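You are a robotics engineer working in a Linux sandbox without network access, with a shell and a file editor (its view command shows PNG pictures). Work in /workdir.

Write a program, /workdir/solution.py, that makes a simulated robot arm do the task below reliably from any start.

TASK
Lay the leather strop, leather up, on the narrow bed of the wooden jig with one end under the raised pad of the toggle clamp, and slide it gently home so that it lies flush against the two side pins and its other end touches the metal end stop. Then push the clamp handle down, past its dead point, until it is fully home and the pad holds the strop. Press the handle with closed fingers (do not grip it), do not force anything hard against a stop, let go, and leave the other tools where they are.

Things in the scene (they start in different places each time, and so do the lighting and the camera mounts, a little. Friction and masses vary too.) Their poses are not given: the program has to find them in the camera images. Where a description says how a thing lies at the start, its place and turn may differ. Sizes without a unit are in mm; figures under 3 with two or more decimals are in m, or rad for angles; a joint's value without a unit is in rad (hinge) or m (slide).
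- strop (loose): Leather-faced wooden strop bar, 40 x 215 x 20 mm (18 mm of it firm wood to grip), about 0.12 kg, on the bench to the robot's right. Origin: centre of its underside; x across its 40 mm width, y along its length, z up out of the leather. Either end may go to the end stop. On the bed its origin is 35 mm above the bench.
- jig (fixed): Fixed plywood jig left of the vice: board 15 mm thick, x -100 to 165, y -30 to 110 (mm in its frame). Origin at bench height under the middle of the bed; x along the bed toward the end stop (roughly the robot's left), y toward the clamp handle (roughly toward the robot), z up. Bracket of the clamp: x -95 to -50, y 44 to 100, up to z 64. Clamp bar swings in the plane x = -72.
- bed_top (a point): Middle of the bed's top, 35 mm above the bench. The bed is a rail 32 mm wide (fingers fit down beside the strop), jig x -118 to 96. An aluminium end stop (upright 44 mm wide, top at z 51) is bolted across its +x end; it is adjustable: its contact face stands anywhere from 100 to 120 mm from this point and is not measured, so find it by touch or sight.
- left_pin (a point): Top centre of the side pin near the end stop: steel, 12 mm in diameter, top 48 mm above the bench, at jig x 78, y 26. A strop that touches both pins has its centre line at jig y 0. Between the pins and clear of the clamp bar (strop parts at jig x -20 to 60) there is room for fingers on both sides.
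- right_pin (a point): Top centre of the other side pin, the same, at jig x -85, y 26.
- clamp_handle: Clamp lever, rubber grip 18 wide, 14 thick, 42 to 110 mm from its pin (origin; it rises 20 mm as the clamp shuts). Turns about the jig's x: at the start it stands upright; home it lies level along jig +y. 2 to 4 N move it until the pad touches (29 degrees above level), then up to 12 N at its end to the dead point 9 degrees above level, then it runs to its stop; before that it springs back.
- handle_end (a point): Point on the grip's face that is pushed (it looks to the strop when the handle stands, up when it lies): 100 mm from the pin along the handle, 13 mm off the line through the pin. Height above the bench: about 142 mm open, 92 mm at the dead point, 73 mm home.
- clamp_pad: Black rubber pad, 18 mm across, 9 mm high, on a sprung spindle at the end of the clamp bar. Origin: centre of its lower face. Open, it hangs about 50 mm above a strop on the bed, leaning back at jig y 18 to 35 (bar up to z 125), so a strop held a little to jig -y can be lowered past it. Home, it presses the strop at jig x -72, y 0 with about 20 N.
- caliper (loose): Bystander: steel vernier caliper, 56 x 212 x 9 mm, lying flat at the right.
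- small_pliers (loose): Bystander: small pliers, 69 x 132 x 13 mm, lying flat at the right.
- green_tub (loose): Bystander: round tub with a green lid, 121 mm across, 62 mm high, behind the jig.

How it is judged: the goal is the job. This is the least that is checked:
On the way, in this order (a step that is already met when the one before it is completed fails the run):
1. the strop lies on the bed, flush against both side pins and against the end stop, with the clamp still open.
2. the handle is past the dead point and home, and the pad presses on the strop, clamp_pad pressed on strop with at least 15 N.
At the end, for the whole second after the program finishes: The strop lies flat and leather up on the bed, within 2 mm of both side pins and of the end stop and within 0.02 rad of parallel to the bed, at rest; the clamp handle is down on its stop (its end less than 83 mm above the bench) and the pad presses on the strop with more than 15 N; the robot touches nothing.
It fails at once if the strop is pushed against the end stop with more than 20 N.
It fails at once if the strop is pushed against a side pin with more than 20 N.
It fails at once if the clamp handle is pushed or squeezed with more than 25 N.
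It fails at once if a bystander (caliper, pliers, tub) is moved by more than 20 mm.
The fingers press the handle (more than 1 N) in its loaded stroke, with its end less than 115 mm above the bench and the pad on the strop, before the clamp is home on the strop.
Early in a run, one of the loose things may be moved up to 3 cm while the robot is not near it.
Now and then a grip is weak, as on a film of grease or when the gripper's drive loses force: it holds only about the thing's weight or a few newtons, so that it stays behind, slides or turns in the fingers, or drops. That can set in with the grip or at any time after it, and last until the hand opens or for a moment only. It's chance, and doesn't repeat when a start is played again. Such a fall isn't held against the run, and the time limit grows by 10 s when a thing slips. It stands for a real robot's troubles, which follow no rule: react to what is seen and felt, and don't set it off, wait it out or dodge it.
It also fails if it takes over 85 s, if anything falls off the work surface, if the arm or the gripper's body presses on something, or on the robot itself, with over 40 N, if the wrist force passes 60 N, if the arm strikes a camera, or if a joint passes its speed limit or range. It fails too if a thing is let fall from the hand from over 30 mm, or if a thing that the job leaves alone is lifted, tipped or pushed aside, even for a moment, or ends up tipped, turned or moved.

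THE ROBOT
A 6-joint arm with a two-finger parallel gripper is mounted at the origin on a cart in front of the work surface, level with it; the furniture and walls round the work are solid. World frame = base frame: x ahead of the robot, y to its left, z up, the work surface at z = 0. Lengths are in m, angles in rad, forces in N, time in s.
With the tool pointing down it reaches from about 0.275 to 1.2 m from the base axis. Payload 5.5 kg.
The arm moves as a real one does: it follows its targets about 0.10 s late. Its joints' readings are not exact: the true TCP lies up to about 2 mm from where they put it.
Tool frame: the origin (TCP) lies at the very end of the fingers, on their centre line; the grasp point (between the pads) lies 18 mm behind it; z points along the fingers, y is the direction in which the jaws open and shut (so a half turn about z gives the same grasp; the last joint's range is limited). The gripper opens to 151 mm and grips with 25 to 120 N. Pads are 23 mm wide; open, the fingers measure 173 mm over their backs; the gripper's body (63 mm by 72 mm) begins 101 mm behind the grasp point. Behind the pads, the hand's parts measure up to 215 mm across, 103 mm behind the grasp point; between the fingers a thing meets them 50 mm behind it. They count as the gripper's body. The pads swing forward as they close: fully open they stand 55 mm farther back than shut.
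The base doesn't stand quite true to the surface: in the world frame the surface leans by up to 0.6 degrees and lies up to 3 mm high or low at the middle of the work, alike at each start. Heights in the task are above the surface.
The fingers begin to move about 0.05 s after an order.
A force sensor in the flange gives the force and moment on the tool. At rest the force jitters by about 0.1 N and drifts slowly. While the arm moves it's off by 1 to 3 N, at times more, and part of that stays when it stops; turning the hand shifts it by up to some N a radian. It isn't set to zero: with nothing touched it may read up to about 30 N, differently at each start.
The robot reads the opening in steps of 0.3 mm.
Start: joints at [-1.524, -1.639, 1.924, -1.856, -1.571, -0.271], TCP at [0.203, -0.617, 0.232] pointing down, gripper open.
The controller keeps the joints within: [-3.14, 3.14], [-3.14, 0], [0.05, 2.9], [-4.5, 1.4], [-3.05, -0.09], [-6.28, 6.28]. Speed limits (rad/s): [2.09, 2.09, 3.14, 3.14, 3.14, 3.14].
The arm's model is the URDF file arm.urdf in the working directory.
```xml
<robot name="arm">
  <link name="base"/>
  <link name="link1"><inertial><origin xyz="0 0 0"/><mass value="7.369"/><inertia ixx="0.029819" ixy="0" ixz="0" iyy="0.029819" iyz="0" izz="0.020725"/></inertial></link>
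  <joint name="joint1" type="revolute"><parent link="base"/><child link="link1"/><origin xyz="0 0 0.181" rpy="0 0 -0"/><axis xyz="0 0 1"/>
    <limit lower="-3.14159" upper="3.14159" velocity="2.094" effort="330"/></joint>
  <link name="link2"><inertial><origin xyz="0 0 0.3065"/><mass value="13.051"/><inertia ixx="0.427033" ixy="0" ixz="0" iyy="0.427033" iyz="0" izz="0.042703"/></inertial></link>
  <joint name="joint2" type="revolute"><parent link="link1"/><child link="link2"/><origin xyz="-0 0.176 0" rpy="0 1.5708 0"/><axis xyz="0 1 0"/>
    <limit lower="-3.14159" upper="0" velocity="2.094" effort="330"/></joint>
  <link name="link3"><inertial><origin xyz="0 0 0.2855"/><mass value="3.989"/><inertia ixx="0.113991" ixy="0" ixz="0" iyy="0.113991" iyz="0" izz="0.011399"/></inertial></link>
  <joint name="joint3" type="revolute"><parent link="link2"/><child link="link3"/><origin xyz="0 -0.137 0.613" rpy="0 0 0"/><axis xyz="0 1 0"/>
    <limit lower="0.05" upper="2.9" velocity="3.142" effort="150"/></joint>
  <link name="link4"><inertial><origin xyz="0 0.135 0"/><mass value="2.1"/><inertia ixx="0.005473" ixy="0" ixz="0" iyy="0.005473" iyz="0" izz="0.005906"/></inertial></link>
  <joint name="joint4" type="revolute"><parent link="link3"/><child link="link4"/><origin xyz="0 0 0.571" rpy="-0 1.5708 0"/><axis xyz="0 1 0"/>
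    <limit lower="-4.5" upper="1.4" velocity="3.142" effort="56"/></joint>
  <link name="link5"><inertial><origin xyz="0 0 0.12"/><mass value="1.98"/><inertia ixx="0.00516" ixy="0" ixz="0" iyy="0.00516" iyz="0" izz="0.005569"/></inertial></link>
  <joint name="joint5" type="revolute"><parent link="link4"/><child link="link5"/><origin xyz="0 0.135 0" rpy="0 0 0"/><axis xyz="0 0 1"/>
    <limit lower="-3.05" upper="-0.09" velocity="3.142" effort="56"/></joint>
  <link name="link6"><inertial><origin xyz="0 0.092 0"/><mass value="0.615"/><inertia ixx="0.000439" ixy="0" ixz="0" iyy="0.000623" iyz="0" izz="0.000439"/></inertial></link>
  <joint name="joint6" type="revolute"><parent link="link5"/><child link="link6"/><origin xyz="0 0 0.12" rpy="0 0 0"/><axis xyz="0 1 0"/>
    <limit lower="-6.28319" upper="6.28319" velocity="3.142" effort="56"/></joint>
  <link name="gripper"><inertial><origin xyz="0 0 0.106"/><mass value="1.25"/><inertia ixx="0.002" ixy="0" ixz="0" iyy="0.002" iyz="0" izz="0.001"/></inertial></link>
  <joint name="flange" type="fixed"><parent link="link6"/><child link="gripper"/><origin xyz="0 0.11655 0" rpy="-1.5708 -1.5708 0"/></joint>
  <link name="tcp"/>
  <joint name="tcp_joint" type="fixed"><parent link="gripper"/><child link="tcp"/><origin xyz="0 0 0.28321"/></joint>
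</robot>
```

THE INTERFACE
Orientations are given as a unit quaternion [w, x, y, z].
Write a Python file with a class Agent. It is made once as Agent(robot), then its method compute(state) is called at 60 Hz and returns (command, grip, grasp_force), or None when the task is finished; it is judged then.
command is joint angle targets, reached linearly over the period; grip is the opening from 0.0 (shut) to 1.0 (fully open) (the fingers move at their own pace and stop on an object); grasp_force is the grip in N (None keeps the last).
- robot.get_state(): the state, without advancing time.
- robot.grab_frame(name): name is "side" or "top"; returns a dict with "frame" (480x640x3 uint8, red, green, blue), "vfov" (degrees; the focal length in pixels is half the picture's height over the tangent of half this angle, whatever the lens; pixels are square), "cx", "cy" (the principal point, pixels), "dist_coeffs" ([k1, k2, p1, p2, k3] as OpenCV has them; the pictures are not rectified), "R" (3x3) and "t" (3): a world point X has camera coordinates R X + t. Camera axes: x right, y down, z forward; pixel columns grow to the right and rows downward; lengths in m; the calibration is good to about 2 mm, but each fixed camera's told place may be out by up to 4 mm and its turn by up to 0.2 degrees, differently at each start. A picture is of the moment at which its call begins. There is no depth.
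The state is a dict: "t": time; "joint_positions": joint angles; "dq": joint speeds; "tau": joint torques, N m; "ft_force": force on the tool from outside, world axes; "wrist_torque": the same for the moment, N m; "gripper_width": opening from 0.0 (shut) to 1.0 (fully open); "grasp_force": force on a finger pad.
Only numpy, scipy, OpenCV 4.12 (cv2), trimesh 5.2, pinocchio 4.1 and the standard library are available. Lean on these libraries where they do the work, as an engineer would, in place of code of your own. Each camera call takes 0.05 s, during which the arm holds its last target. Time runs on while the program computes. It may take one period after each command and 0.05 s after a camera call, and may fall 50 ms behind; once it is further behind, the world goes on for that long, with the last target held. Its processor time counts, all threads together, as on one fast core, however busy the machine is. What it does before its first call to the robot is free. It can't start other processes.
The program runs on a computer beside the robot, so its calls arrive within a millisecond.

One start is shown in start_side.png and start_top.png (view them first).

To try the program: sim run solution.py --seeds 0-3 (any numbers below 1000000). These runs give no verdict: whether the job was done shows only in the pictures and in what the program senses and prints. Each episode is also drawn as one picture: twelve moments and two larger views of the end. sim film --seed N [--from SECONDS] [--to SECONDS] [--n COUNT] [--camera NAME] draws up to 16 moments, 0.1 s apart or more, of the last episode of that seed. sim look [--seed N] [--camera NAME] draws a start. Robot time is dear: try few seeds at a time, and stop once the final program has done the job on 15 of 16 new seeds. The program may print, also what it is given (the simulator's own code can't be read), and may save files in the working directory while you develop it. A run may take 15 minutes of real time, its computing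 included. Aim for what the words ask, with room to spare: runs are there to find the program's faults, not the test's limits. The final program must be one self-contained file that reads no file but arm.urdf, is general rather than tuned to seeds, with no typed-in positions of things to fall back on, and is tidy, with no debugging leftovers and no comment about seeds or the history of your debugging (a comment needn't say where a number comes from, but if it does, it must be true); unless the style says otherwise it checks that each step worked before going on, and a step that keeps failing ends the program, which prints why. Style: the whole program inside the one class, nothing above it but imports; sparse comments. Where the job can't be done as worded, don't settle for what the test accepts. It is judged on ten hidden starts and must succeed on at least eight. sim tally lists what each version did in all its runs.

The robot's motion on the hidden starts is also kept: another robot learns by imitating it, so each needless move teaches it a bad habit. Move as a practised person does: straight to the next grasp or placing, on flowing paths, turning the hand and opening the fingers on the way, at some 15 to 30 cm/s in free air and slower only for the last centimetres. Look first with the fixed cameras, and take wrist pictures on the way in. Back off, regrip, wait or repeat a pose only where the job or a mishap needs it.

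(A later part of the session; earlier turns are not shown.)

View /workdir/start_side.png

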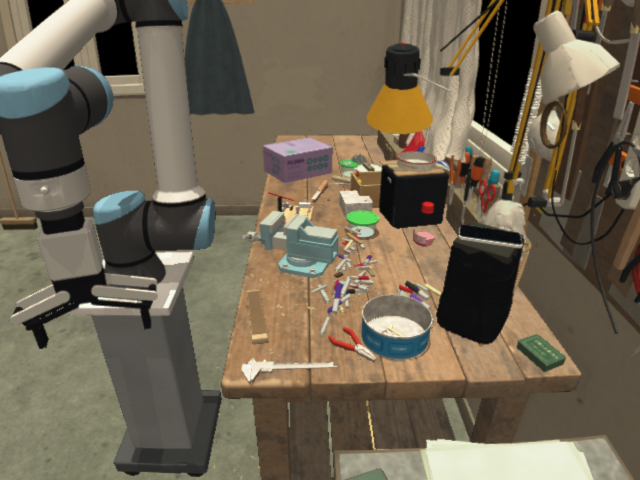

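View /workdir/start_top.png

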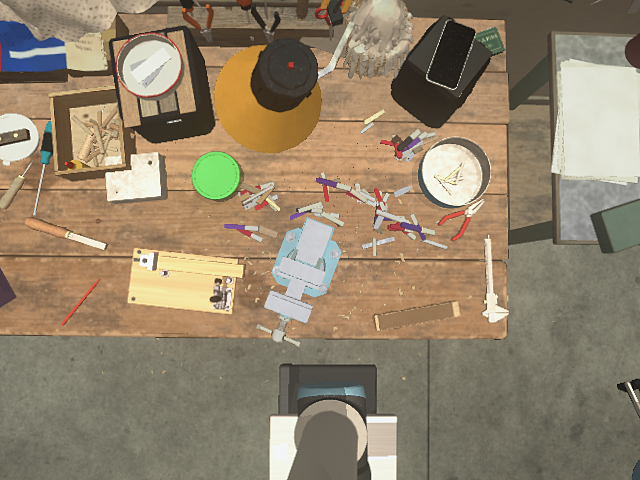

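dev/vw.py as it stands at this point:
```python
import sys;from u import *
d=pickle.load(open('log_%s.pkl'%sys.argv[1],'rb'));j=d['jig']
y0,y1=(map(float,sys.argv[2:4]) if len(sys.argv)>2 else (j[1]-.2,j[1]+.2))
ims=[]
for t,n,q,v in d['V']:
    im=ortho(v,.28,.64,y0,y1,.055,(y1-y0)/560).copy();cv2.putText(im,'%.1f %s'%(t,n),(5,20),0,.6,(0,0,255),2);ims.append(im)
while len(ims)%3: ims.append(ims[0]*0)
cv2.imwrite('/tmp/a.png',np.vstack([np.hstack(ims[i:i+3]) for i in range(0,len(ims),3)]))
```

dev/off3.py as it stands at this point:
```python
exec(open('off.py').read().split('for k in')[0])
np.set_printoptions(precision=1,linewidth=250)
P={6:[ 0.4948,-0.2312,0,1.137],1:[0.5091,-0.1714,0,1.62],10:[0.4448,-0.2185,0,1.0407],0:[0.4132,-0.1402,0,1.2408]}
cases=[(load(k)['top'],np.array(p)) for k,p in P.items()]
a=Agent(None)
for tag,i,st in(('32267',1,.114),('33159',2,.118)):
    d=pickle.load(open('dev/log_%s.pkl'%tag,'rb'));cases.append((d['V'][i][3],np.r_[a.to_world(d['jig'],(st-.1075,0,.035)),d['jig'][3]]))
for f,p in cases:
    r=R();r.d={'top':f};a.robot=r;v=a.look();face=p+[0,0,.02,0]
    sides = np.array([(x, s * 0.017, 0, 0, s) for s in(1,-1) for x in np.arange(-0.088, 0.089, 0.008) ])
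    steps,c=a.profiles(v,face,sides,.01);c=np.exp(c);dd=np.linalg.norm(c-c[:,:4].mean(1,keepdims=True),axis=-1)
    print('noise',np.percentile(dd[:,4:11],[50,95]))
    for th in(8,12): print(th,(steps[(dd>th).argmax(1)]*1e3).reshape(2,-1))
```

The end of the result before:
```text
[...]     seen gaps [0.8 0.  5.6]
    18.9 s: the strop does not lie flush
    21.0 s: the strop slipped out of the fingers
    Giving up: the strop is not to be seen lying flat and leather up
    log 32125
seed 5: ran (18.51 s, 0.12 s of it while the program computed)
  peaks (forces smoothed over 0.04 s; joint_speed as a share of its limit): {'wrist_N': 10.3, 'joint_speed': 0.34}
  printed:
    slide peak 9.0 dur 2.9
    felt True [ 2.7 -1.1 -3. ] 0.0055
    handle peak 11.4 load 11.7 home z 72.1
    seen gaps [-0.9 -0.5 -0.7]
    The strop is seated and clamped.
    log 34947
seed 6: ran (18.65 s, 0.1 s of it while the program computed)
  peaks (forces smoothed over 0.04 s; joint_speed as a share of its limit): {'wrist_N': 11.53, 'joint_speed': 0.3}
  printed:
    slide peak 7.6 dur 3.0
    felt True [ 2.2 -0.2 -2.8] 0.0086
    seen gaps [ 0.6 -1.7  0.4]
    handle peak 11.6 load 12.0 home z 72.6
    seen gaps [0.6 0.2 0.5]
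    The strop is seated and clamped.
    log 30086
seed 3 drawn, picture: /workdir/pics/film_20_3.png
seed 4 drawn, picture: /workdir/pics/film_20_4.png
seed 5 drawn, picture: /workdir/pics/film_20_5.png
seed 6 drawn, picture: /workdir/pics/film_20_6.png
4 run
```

```bash
cd /workdir/dev; python3 vw.py 34863; cp /tmp/a.png /tmp/b.png; python3 vw.py 32125; python3 pl.py 32125 0 30; python3 pl.py 34863 16 18 6 | cut -c1-120
```

View /tmp/b.png

View /tmp/a.png

View /tmp/p.png

```text
16.01 [-15.5  -13.    41.56] [-15.53 -12.93  41.06] [-2.76  3.6  12.44] [1.84 0.77 0.01] 37.9 37.9 slide_h/wait
16.11 [-15.5  -13.    41.56] [-15.45 -13.15  41.28] [-0.7   0.04 -1.67] [ 0.04 -0.   -0.  ] 37.9 36.5 slide_h/wait
16.21 [-15.5  -12.13  41.56] [-15.49 -12.94  41.47] [-0.8  -0.63 -1.38] [-0.02 -0.01  0.  ] 37.9 36.4 slide_h/slide_h
16.31 [-15.5  -10.83  41.56] [-15.53 -12.15  41.48] [-0.62 -0.53 -1.15] [-0.02 -0.01 -0.  ] 37.9 36.4 slide_h/slide_h
16.41 [-15.5   -9.53  41.56] [-15.52 -10.87  41.46] [-0.88  0.05 -1.31] [-0.   -0.01 -0.  ] 37.9 36.4 slide_h/slide_h
16.51 [-15.5   -8.23  41.56] [-15.53  -9.55  41.45] [-0.81 -0.2  -1.53] [ 0.01 -0.02 -0.01] 37.9 36.4 slide_h/slide_h
16.61 [-15.5   -6.93  41.56] [-15.53  -8.27  41.47] [-0.39 -0.38 -1.44] [ 0.01 -0.01 -0.01] 37.9 36.4 slide_h/slide_h
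16.71 [-15.5   -5.63  41.56] [-15.53  -6.96  41.46] [-0.93 -0.34 -1.29] [ 0.01 -0.01 -0.01] 37.9 36.4 slide_h/slide_h
16.81 [-15.5   -4.33  41.56] [-15.52  -5.67  41.47] [-0.58 -0.18 -1.93] [ 0.   -0.01 -0.01] 37.9 36.4 slide_h/slide_h
16.91 [-15.5   -3.03  41.56] [-15.53  -4.36  41.45] [-0.09 -0.37 -1.61] [ 0.01 -0.02 -0.  ] 37.9 36.4 slide_h/slide_h
17.01 [-15.5   -1.73  41.56] [-15.54  -3.06  41.46] [-0.38 -0.38 -1.19] [ 0.01 -0.01 -0.  ] 37.9 36.4 slide_h/slide_h
17.11 [-15.5   -1.31  41.56] [-15.53  -1.78  41.47] [ 0.04 -2.39 -1.67] [-0.69 -0.18  0.12] 37.9 36.5 slide_h/slide_h
17.21 [-15.5   -0.8   41.56] [-15.46  -1.42  41.68] [-0.29 -2.17 -1.55] [-0.47 -0.14  0.07] 37.9 36.4 slide_h/slide_h
17.31 [-15.5   -0.23  41.56] [-15.51  -0.84  41.54] [-0.23 -1.44 -1.67] [-0.22 -0.07  0.03] 37.9 36.5 slide_h/slide_h
17.41 [-15.5    0.33  41.56] [-15.5   -0.3   41.53] [-0.24 -1.3  -1.41] [-0.33 -0.12  0.04] 37.9 36.5 slide_h/slide_h
17.51 [-15.5    0.89  41.56] [-15.48   0.23  41.55] [-0.18 -1.63 -1.87] [-0.44 -0.15  0.07] 37.9 36.4 slide_h/slide_h
17.61 [-15.5    1.44  41.56] [-15.47   0.74  41.59] [ 0.08 -1.72 -1.42] [-0.51 -0.17  0.07] 37.9 36.4 slide_h/slide_h
17.71 [-15.5    1.44  41.56] [-15.48   1.22  41.59] [-0.21 -0.92 -0.03] [-0.02  0.01 -0.01] 41.7 0.0 let_go/wait
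17.81 [-15.5    1.44  41.56] [-15.5    1.44  41.55] [-0.16 -0.5  -0.24] [0.01 0.01 0.  ] 57.5 0.0 let_go/wait
17.96 [-15.5    1.44  41.56] [-15.5    1.45  41.55] [-0.39 -0.61 -0.1 ] [ 0.01  0.   -0.01] 65.1 0.0 search/wait
```

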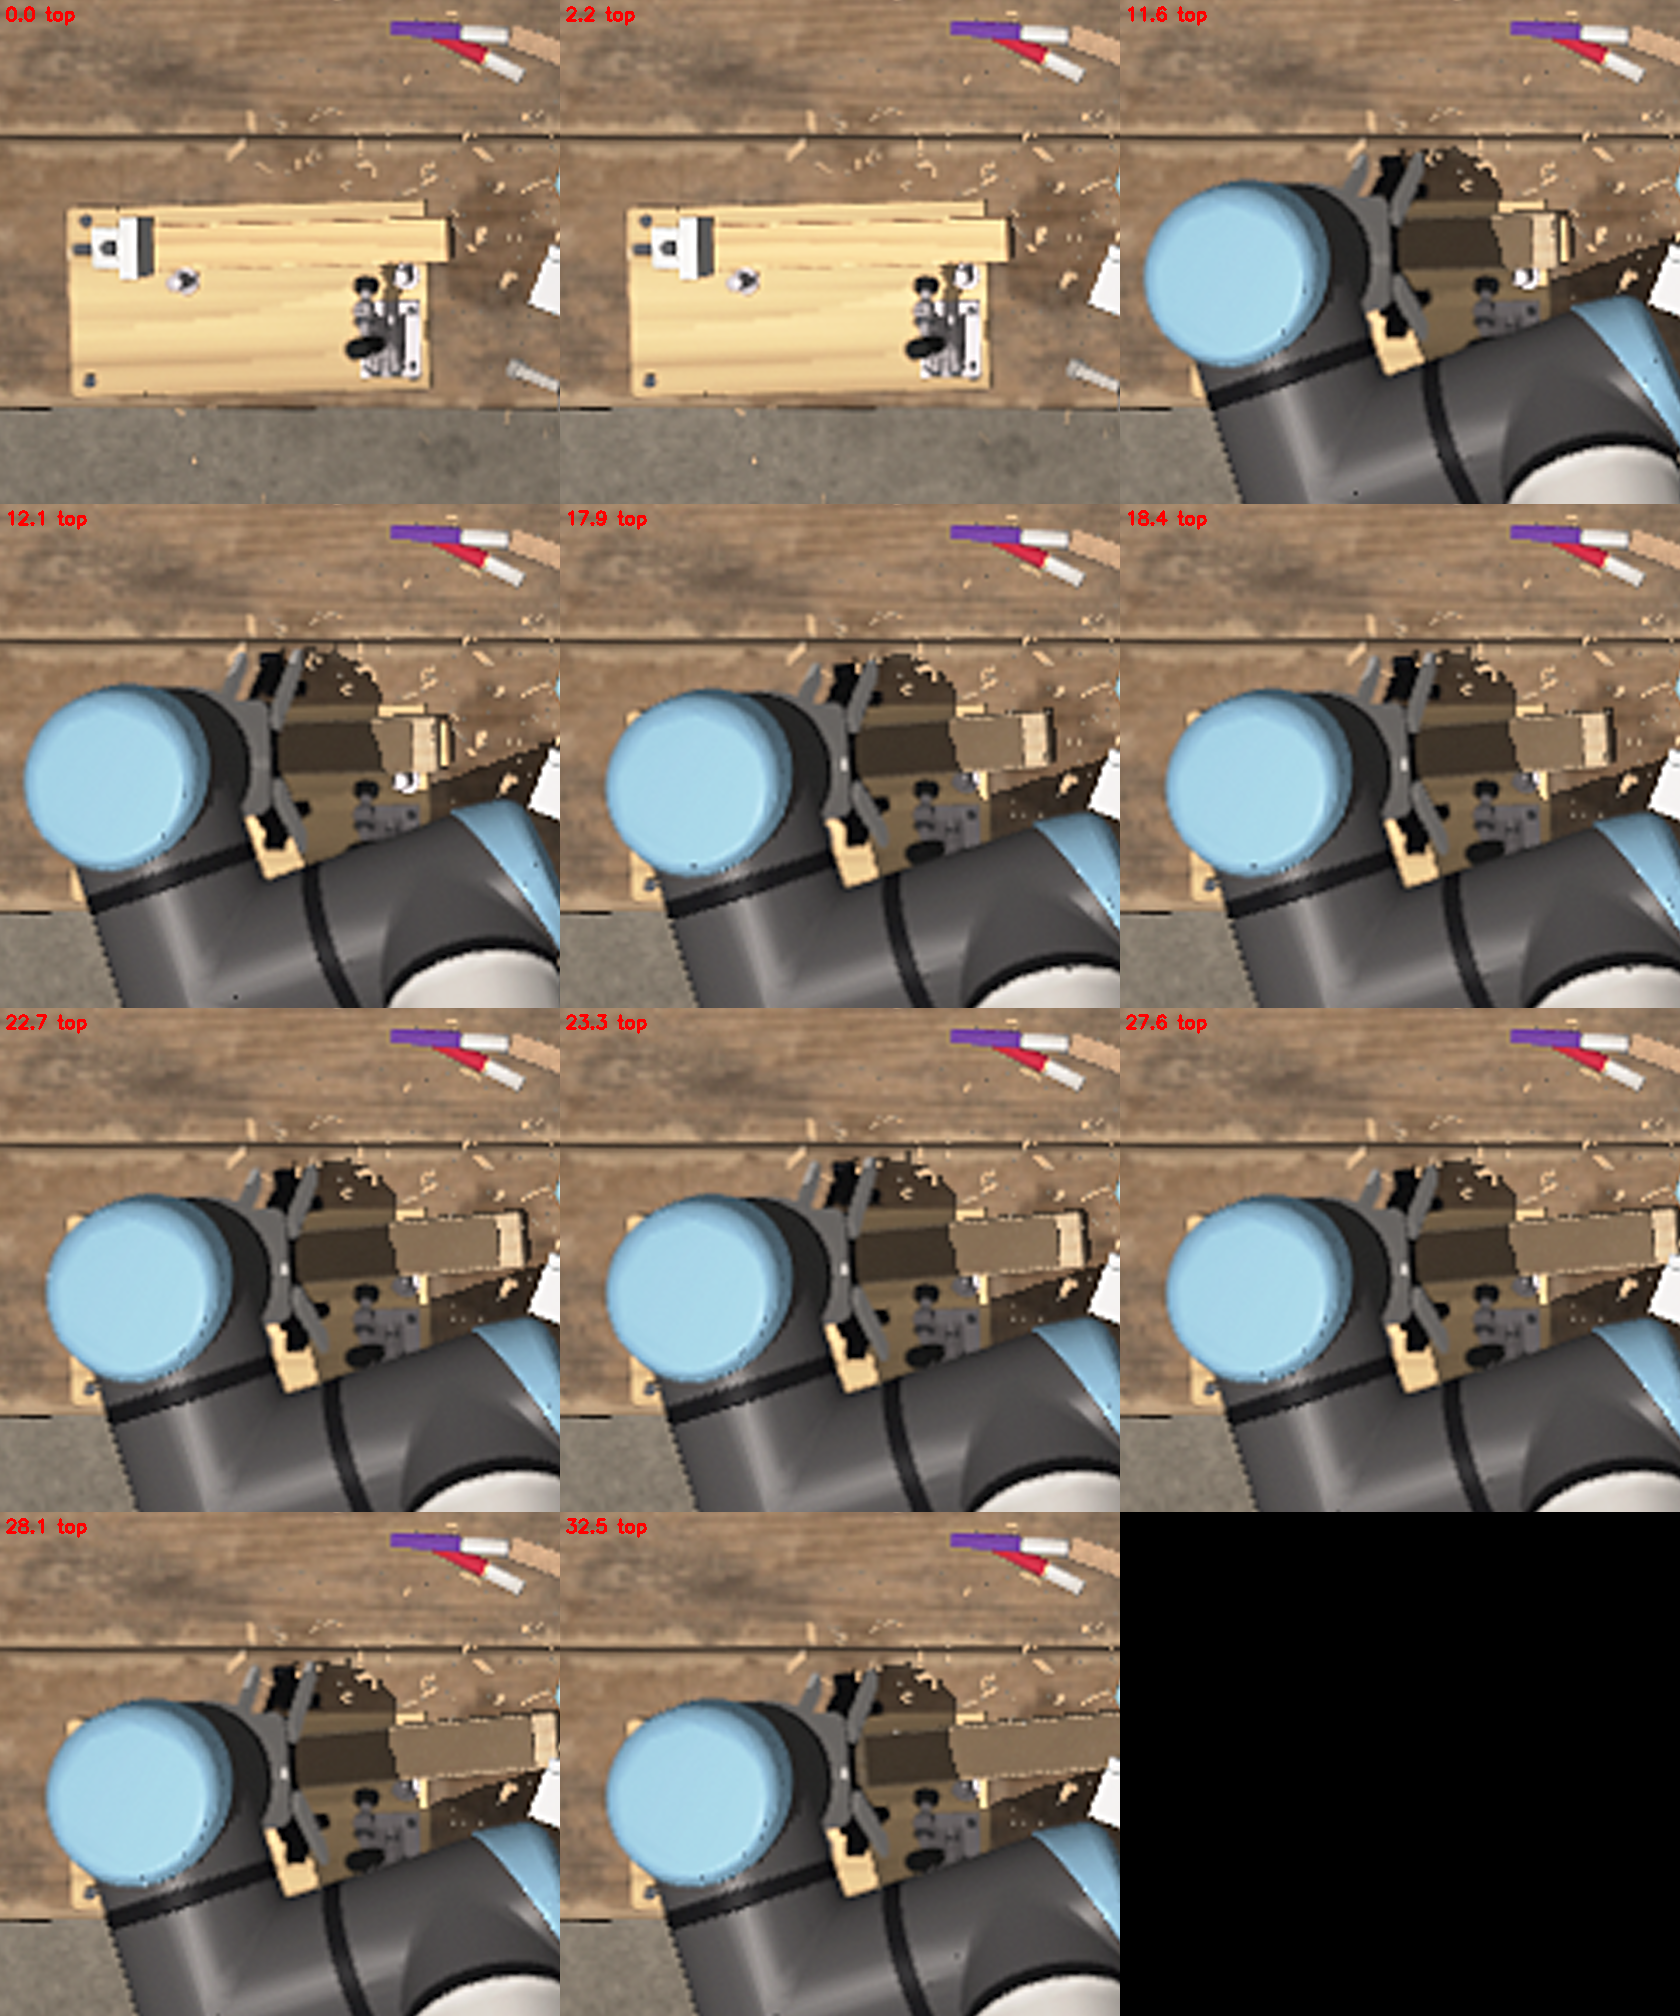

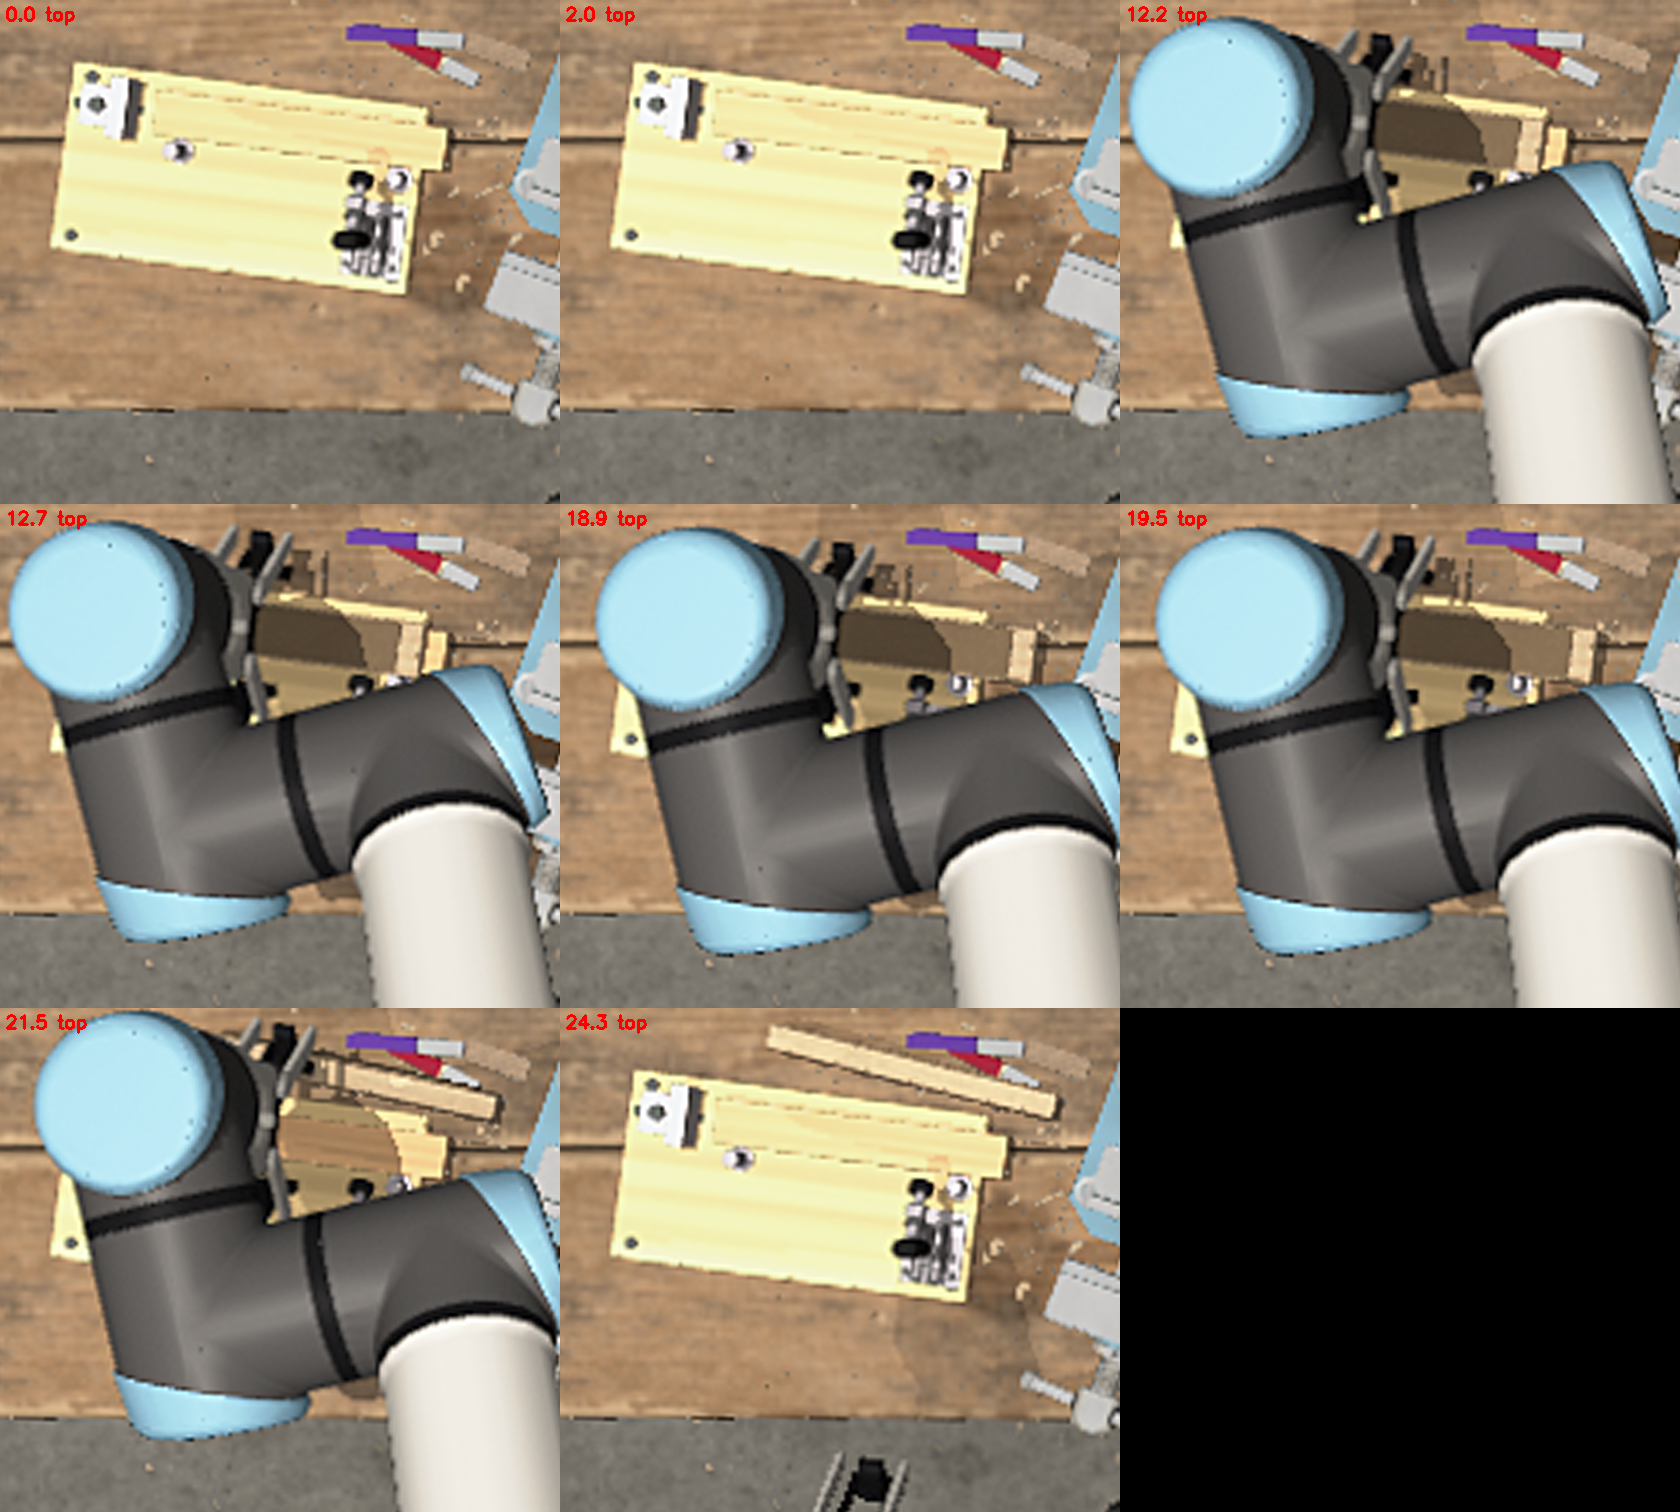

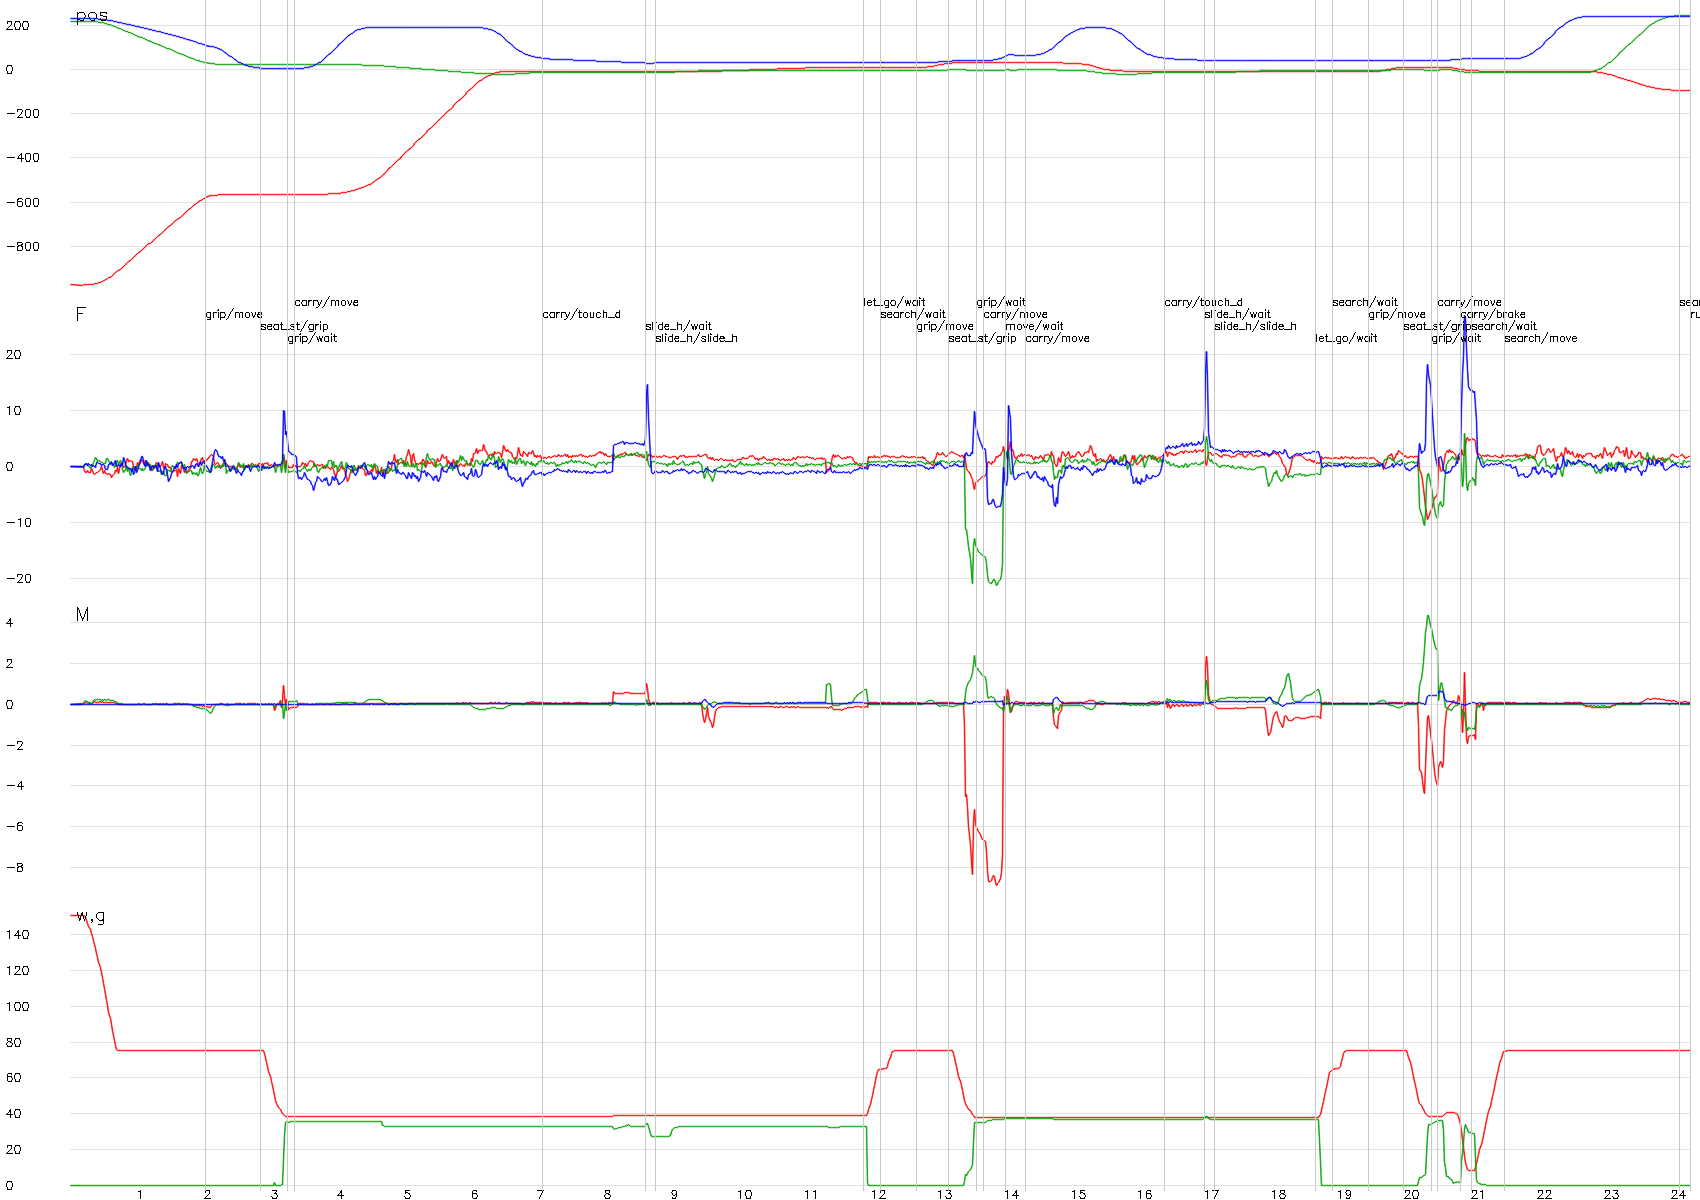

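```bash
cd /workdir/dev; cat > off3.py <<'E'
exec(open('off.py').read().split('for k in')[0])
np.set_printoptions(precision=2,linewidth=250)
for tag,i in(('32267',1),('32267',2),('34863',2),('32125',2),('34947',2),('30086',2),('39051',2)):
    d=pickle.load(open('dev/log_%s.pkl'%tag,'rb'));r=R();a=Agent(r)
    r.d={'top':d['V'][0][3]};v=a.look();a.jig=a.find_jig(v);a.stop=a.find_stop(v);a.find_strop(v,.05,(0,))
    r.d={'top':d['V'][i][3]};v=a.look();face=np.r_[a.to_world(a.jig,(a.stop-.1035,0,.055)),a.jig[3]]
    c=a.sample(v,a.to_world(face,a.grid(-np.arange(.041,.125,.004),np.linspace(-.012,.012,9)))).mean(1)-a.leather
    print(tag,'\n G ',c[:,1],'\n rg',c[:,0]-c[:,1],'\n gb',c[:,1]-c[:,2])
E
python3 off3.py; python3 vw.py 34947
```

View /tmp/a.png

```text
32267 
 G  [-0.57 -0.58 -0.58 -0.57 -0.57 -0.56 -0.55 -0.55 -0.55 -0.55 -0.54 -0.54 -0.55 -0.63 -0.03 -0.02 -0.04 -0.05 -0.18 -0.04 -0.03] 
 rg [-0.01 -0.01 -0.   -0.   -0.01 -0.01 -0.01 -0.01 -0.01 -0.01 -0.02 -0.01 -0.01 -0.   -0.04 -0.04 -0.04 -0.04  0.01  0.08  0.08] 
 gb [-0.02 -0.01 -0.01 -0.02 -0.02 -0.02 -0.02 -0.01 -0.02 -0.02 -0.01 -0.02 -0.02 -0.01 -0.04 -0.04 -0.04 -0.05 -0.01  0.04  0.04]
32267 
 G  [-0.57 -0.56 -0.57 -0.56 -0.56 -0.55 -0.54 -0.54 -0.54 -0.54 -0.53 -0.54 -0.55 -0.62 -0.02 -0.01 -0.04 -0.04 -0.17 -0.03 -0.02] 
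 rg [-0.01 -0.02 -0.01 -0.   -0.01 -0.01 -0.01 -0.01 -0.01 -0.01 -0.01 -0.01 -0.01 -0.   -0.04 -0.04 -0.03 -0.04  0.    0.08  0.08] 
 gb [-0.02 -0.01 -0.01 -0.02 -0.02 -0.02 -0.02 -0.02 -0.02 -0.02 -0.02 -0.02 -0.02 -0.01 -0.04 -0.04 -0.04 -0.05 -0.01  0.05  0.04]
34863 
 G  [-0.7  -0.71 -0.7  -0.7  -0.69 -0.69 -0.69 -0.53 -0.08  0.09  0.08  0.08  0.08 -0.01  0.62  0.64  0.62  0.53 -0.21  0.74 -0.2 ] 
 rg [ 0.    0.01  0.01  0.   -0.01 -0.   -0.01 -0.01 -0.   -0.    0.    0.    0.    0.01 -0.04 -0.06 -0.05 -0.04 -0.   -0.09  0.06] 
 gb [-0.02 -0.02 -0.03 -0.02 -0.02 -0.03 -0.03 -0.02 -0.   -0.   -0.   -0.   -0.    0.   -0.04 -0.04 -0.04 -0.04 -0.03  0.07  0.06]
32125 
 G  [-0.58 -0.58 -0.58 -0.58 -0.57 -0.52 -0.46 -0.29 -0.08 -0.05 -0.04 -0.05 -0.06 -0.1   0.52  0.51  0.51  0.38 -0.26  0.6   0.56] 
 rg [ 0.    0.    0.    0.   -0.   -0.   -0.   -0.   -0.    0.   -0.01 -0.   -0.    0.   -0.06 -0.07 -0.06 -0.04  0.05 -0.06 -0.08] 
 gb [-0.01 -0.01 -0.01 -0.01 -0.01 -0.01 -0.02 -0.01 -0.   -0.01 -0.01 -0.01 -0.01 -0.01 -0.05 -0.05 -0.05 -0.05  0.01  0.07  0.05]
34947 
 G  [-0.14 -0.18 -0.23 -0.28 -0.32 -0.33 -0.36 -0.36 -0.39 -0.43 -0.49 -0.55 -0.57 -0.57 -0.07 -0.05 -0.06 -0.07 -0.41 -0.1  -0.54] 
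 rg [ 0.    0.    0.   -0.    0.   -0.   -0.   -0.01 -0.   -0.   -0.   -0.   -0.   -0.02 -0.04 -0.04 -0.04 -0.04 -0.01  0.03 -0.03] 
 gb [-0.    0.   -0.   -0.   -0.01 -0.01 -0.01 -0.   -0.   -0.01 -0.01 -0.01 -0.01 -0.02 -0.05 -0.05 -0.04 -0.05 -0.    0.07 -0.03]
30086 
 G  [0.03 0.02 0.03 0.03 0.04 0.04 0.05 0.05 0.05 0.06 0.07 0.07 0.05 0.04 0.62 0.59 0.58 0.37 0.23 0.69 0.67] 
 rg [-0.01 -0.01 -0.01 -0.01 -0.01 -0.01 -0.01 -0.01 -0.01 -0.01 -0.02 -0.02 -0.01 -0.02 -0.04 -0.04 -0.04 -0.04 -0.04 -0.09 -0.09] 
 gb [-0.01 -0.01 -0.01 -0.01 -0.02 -0.02 -0.02 -0.01 -0.01 -0.02 -0.02 -0.02 -0.02 -0.02 -0.05 -0.05 -0.04 -0.06  0.02  0.07  0.07]
39051 
 G  [ 0.01 -0.02 -0.11 -0.31 -0.6  -0.56 -0.55 -0.54 -0.56 -0.56 -0.56 -0.56 -0.55 -0.54 -0.23 -0.25 -0.25 -0.13 -0.08  0.09  0.14] 
 rg [ 0.    0.    0.   -0.   -0.   -0.01 -0.01 -0.01 -0.01 -0.02 -0.03 -0.05 -0.05 -0.06 -0.09 -0.1  -0.15 -0.19 -0.25 -0.29 -0.36] 
 gb [ 0.01  0.01  0.   -0.   -0.01 -0.01 -0.01 -0.   -0.01 -0.03 -0.05 -0.06 -0.08 -0.1  -0.13 -0.15 -0.19 -0.22 -0.25 -0.26 -0.31]
```

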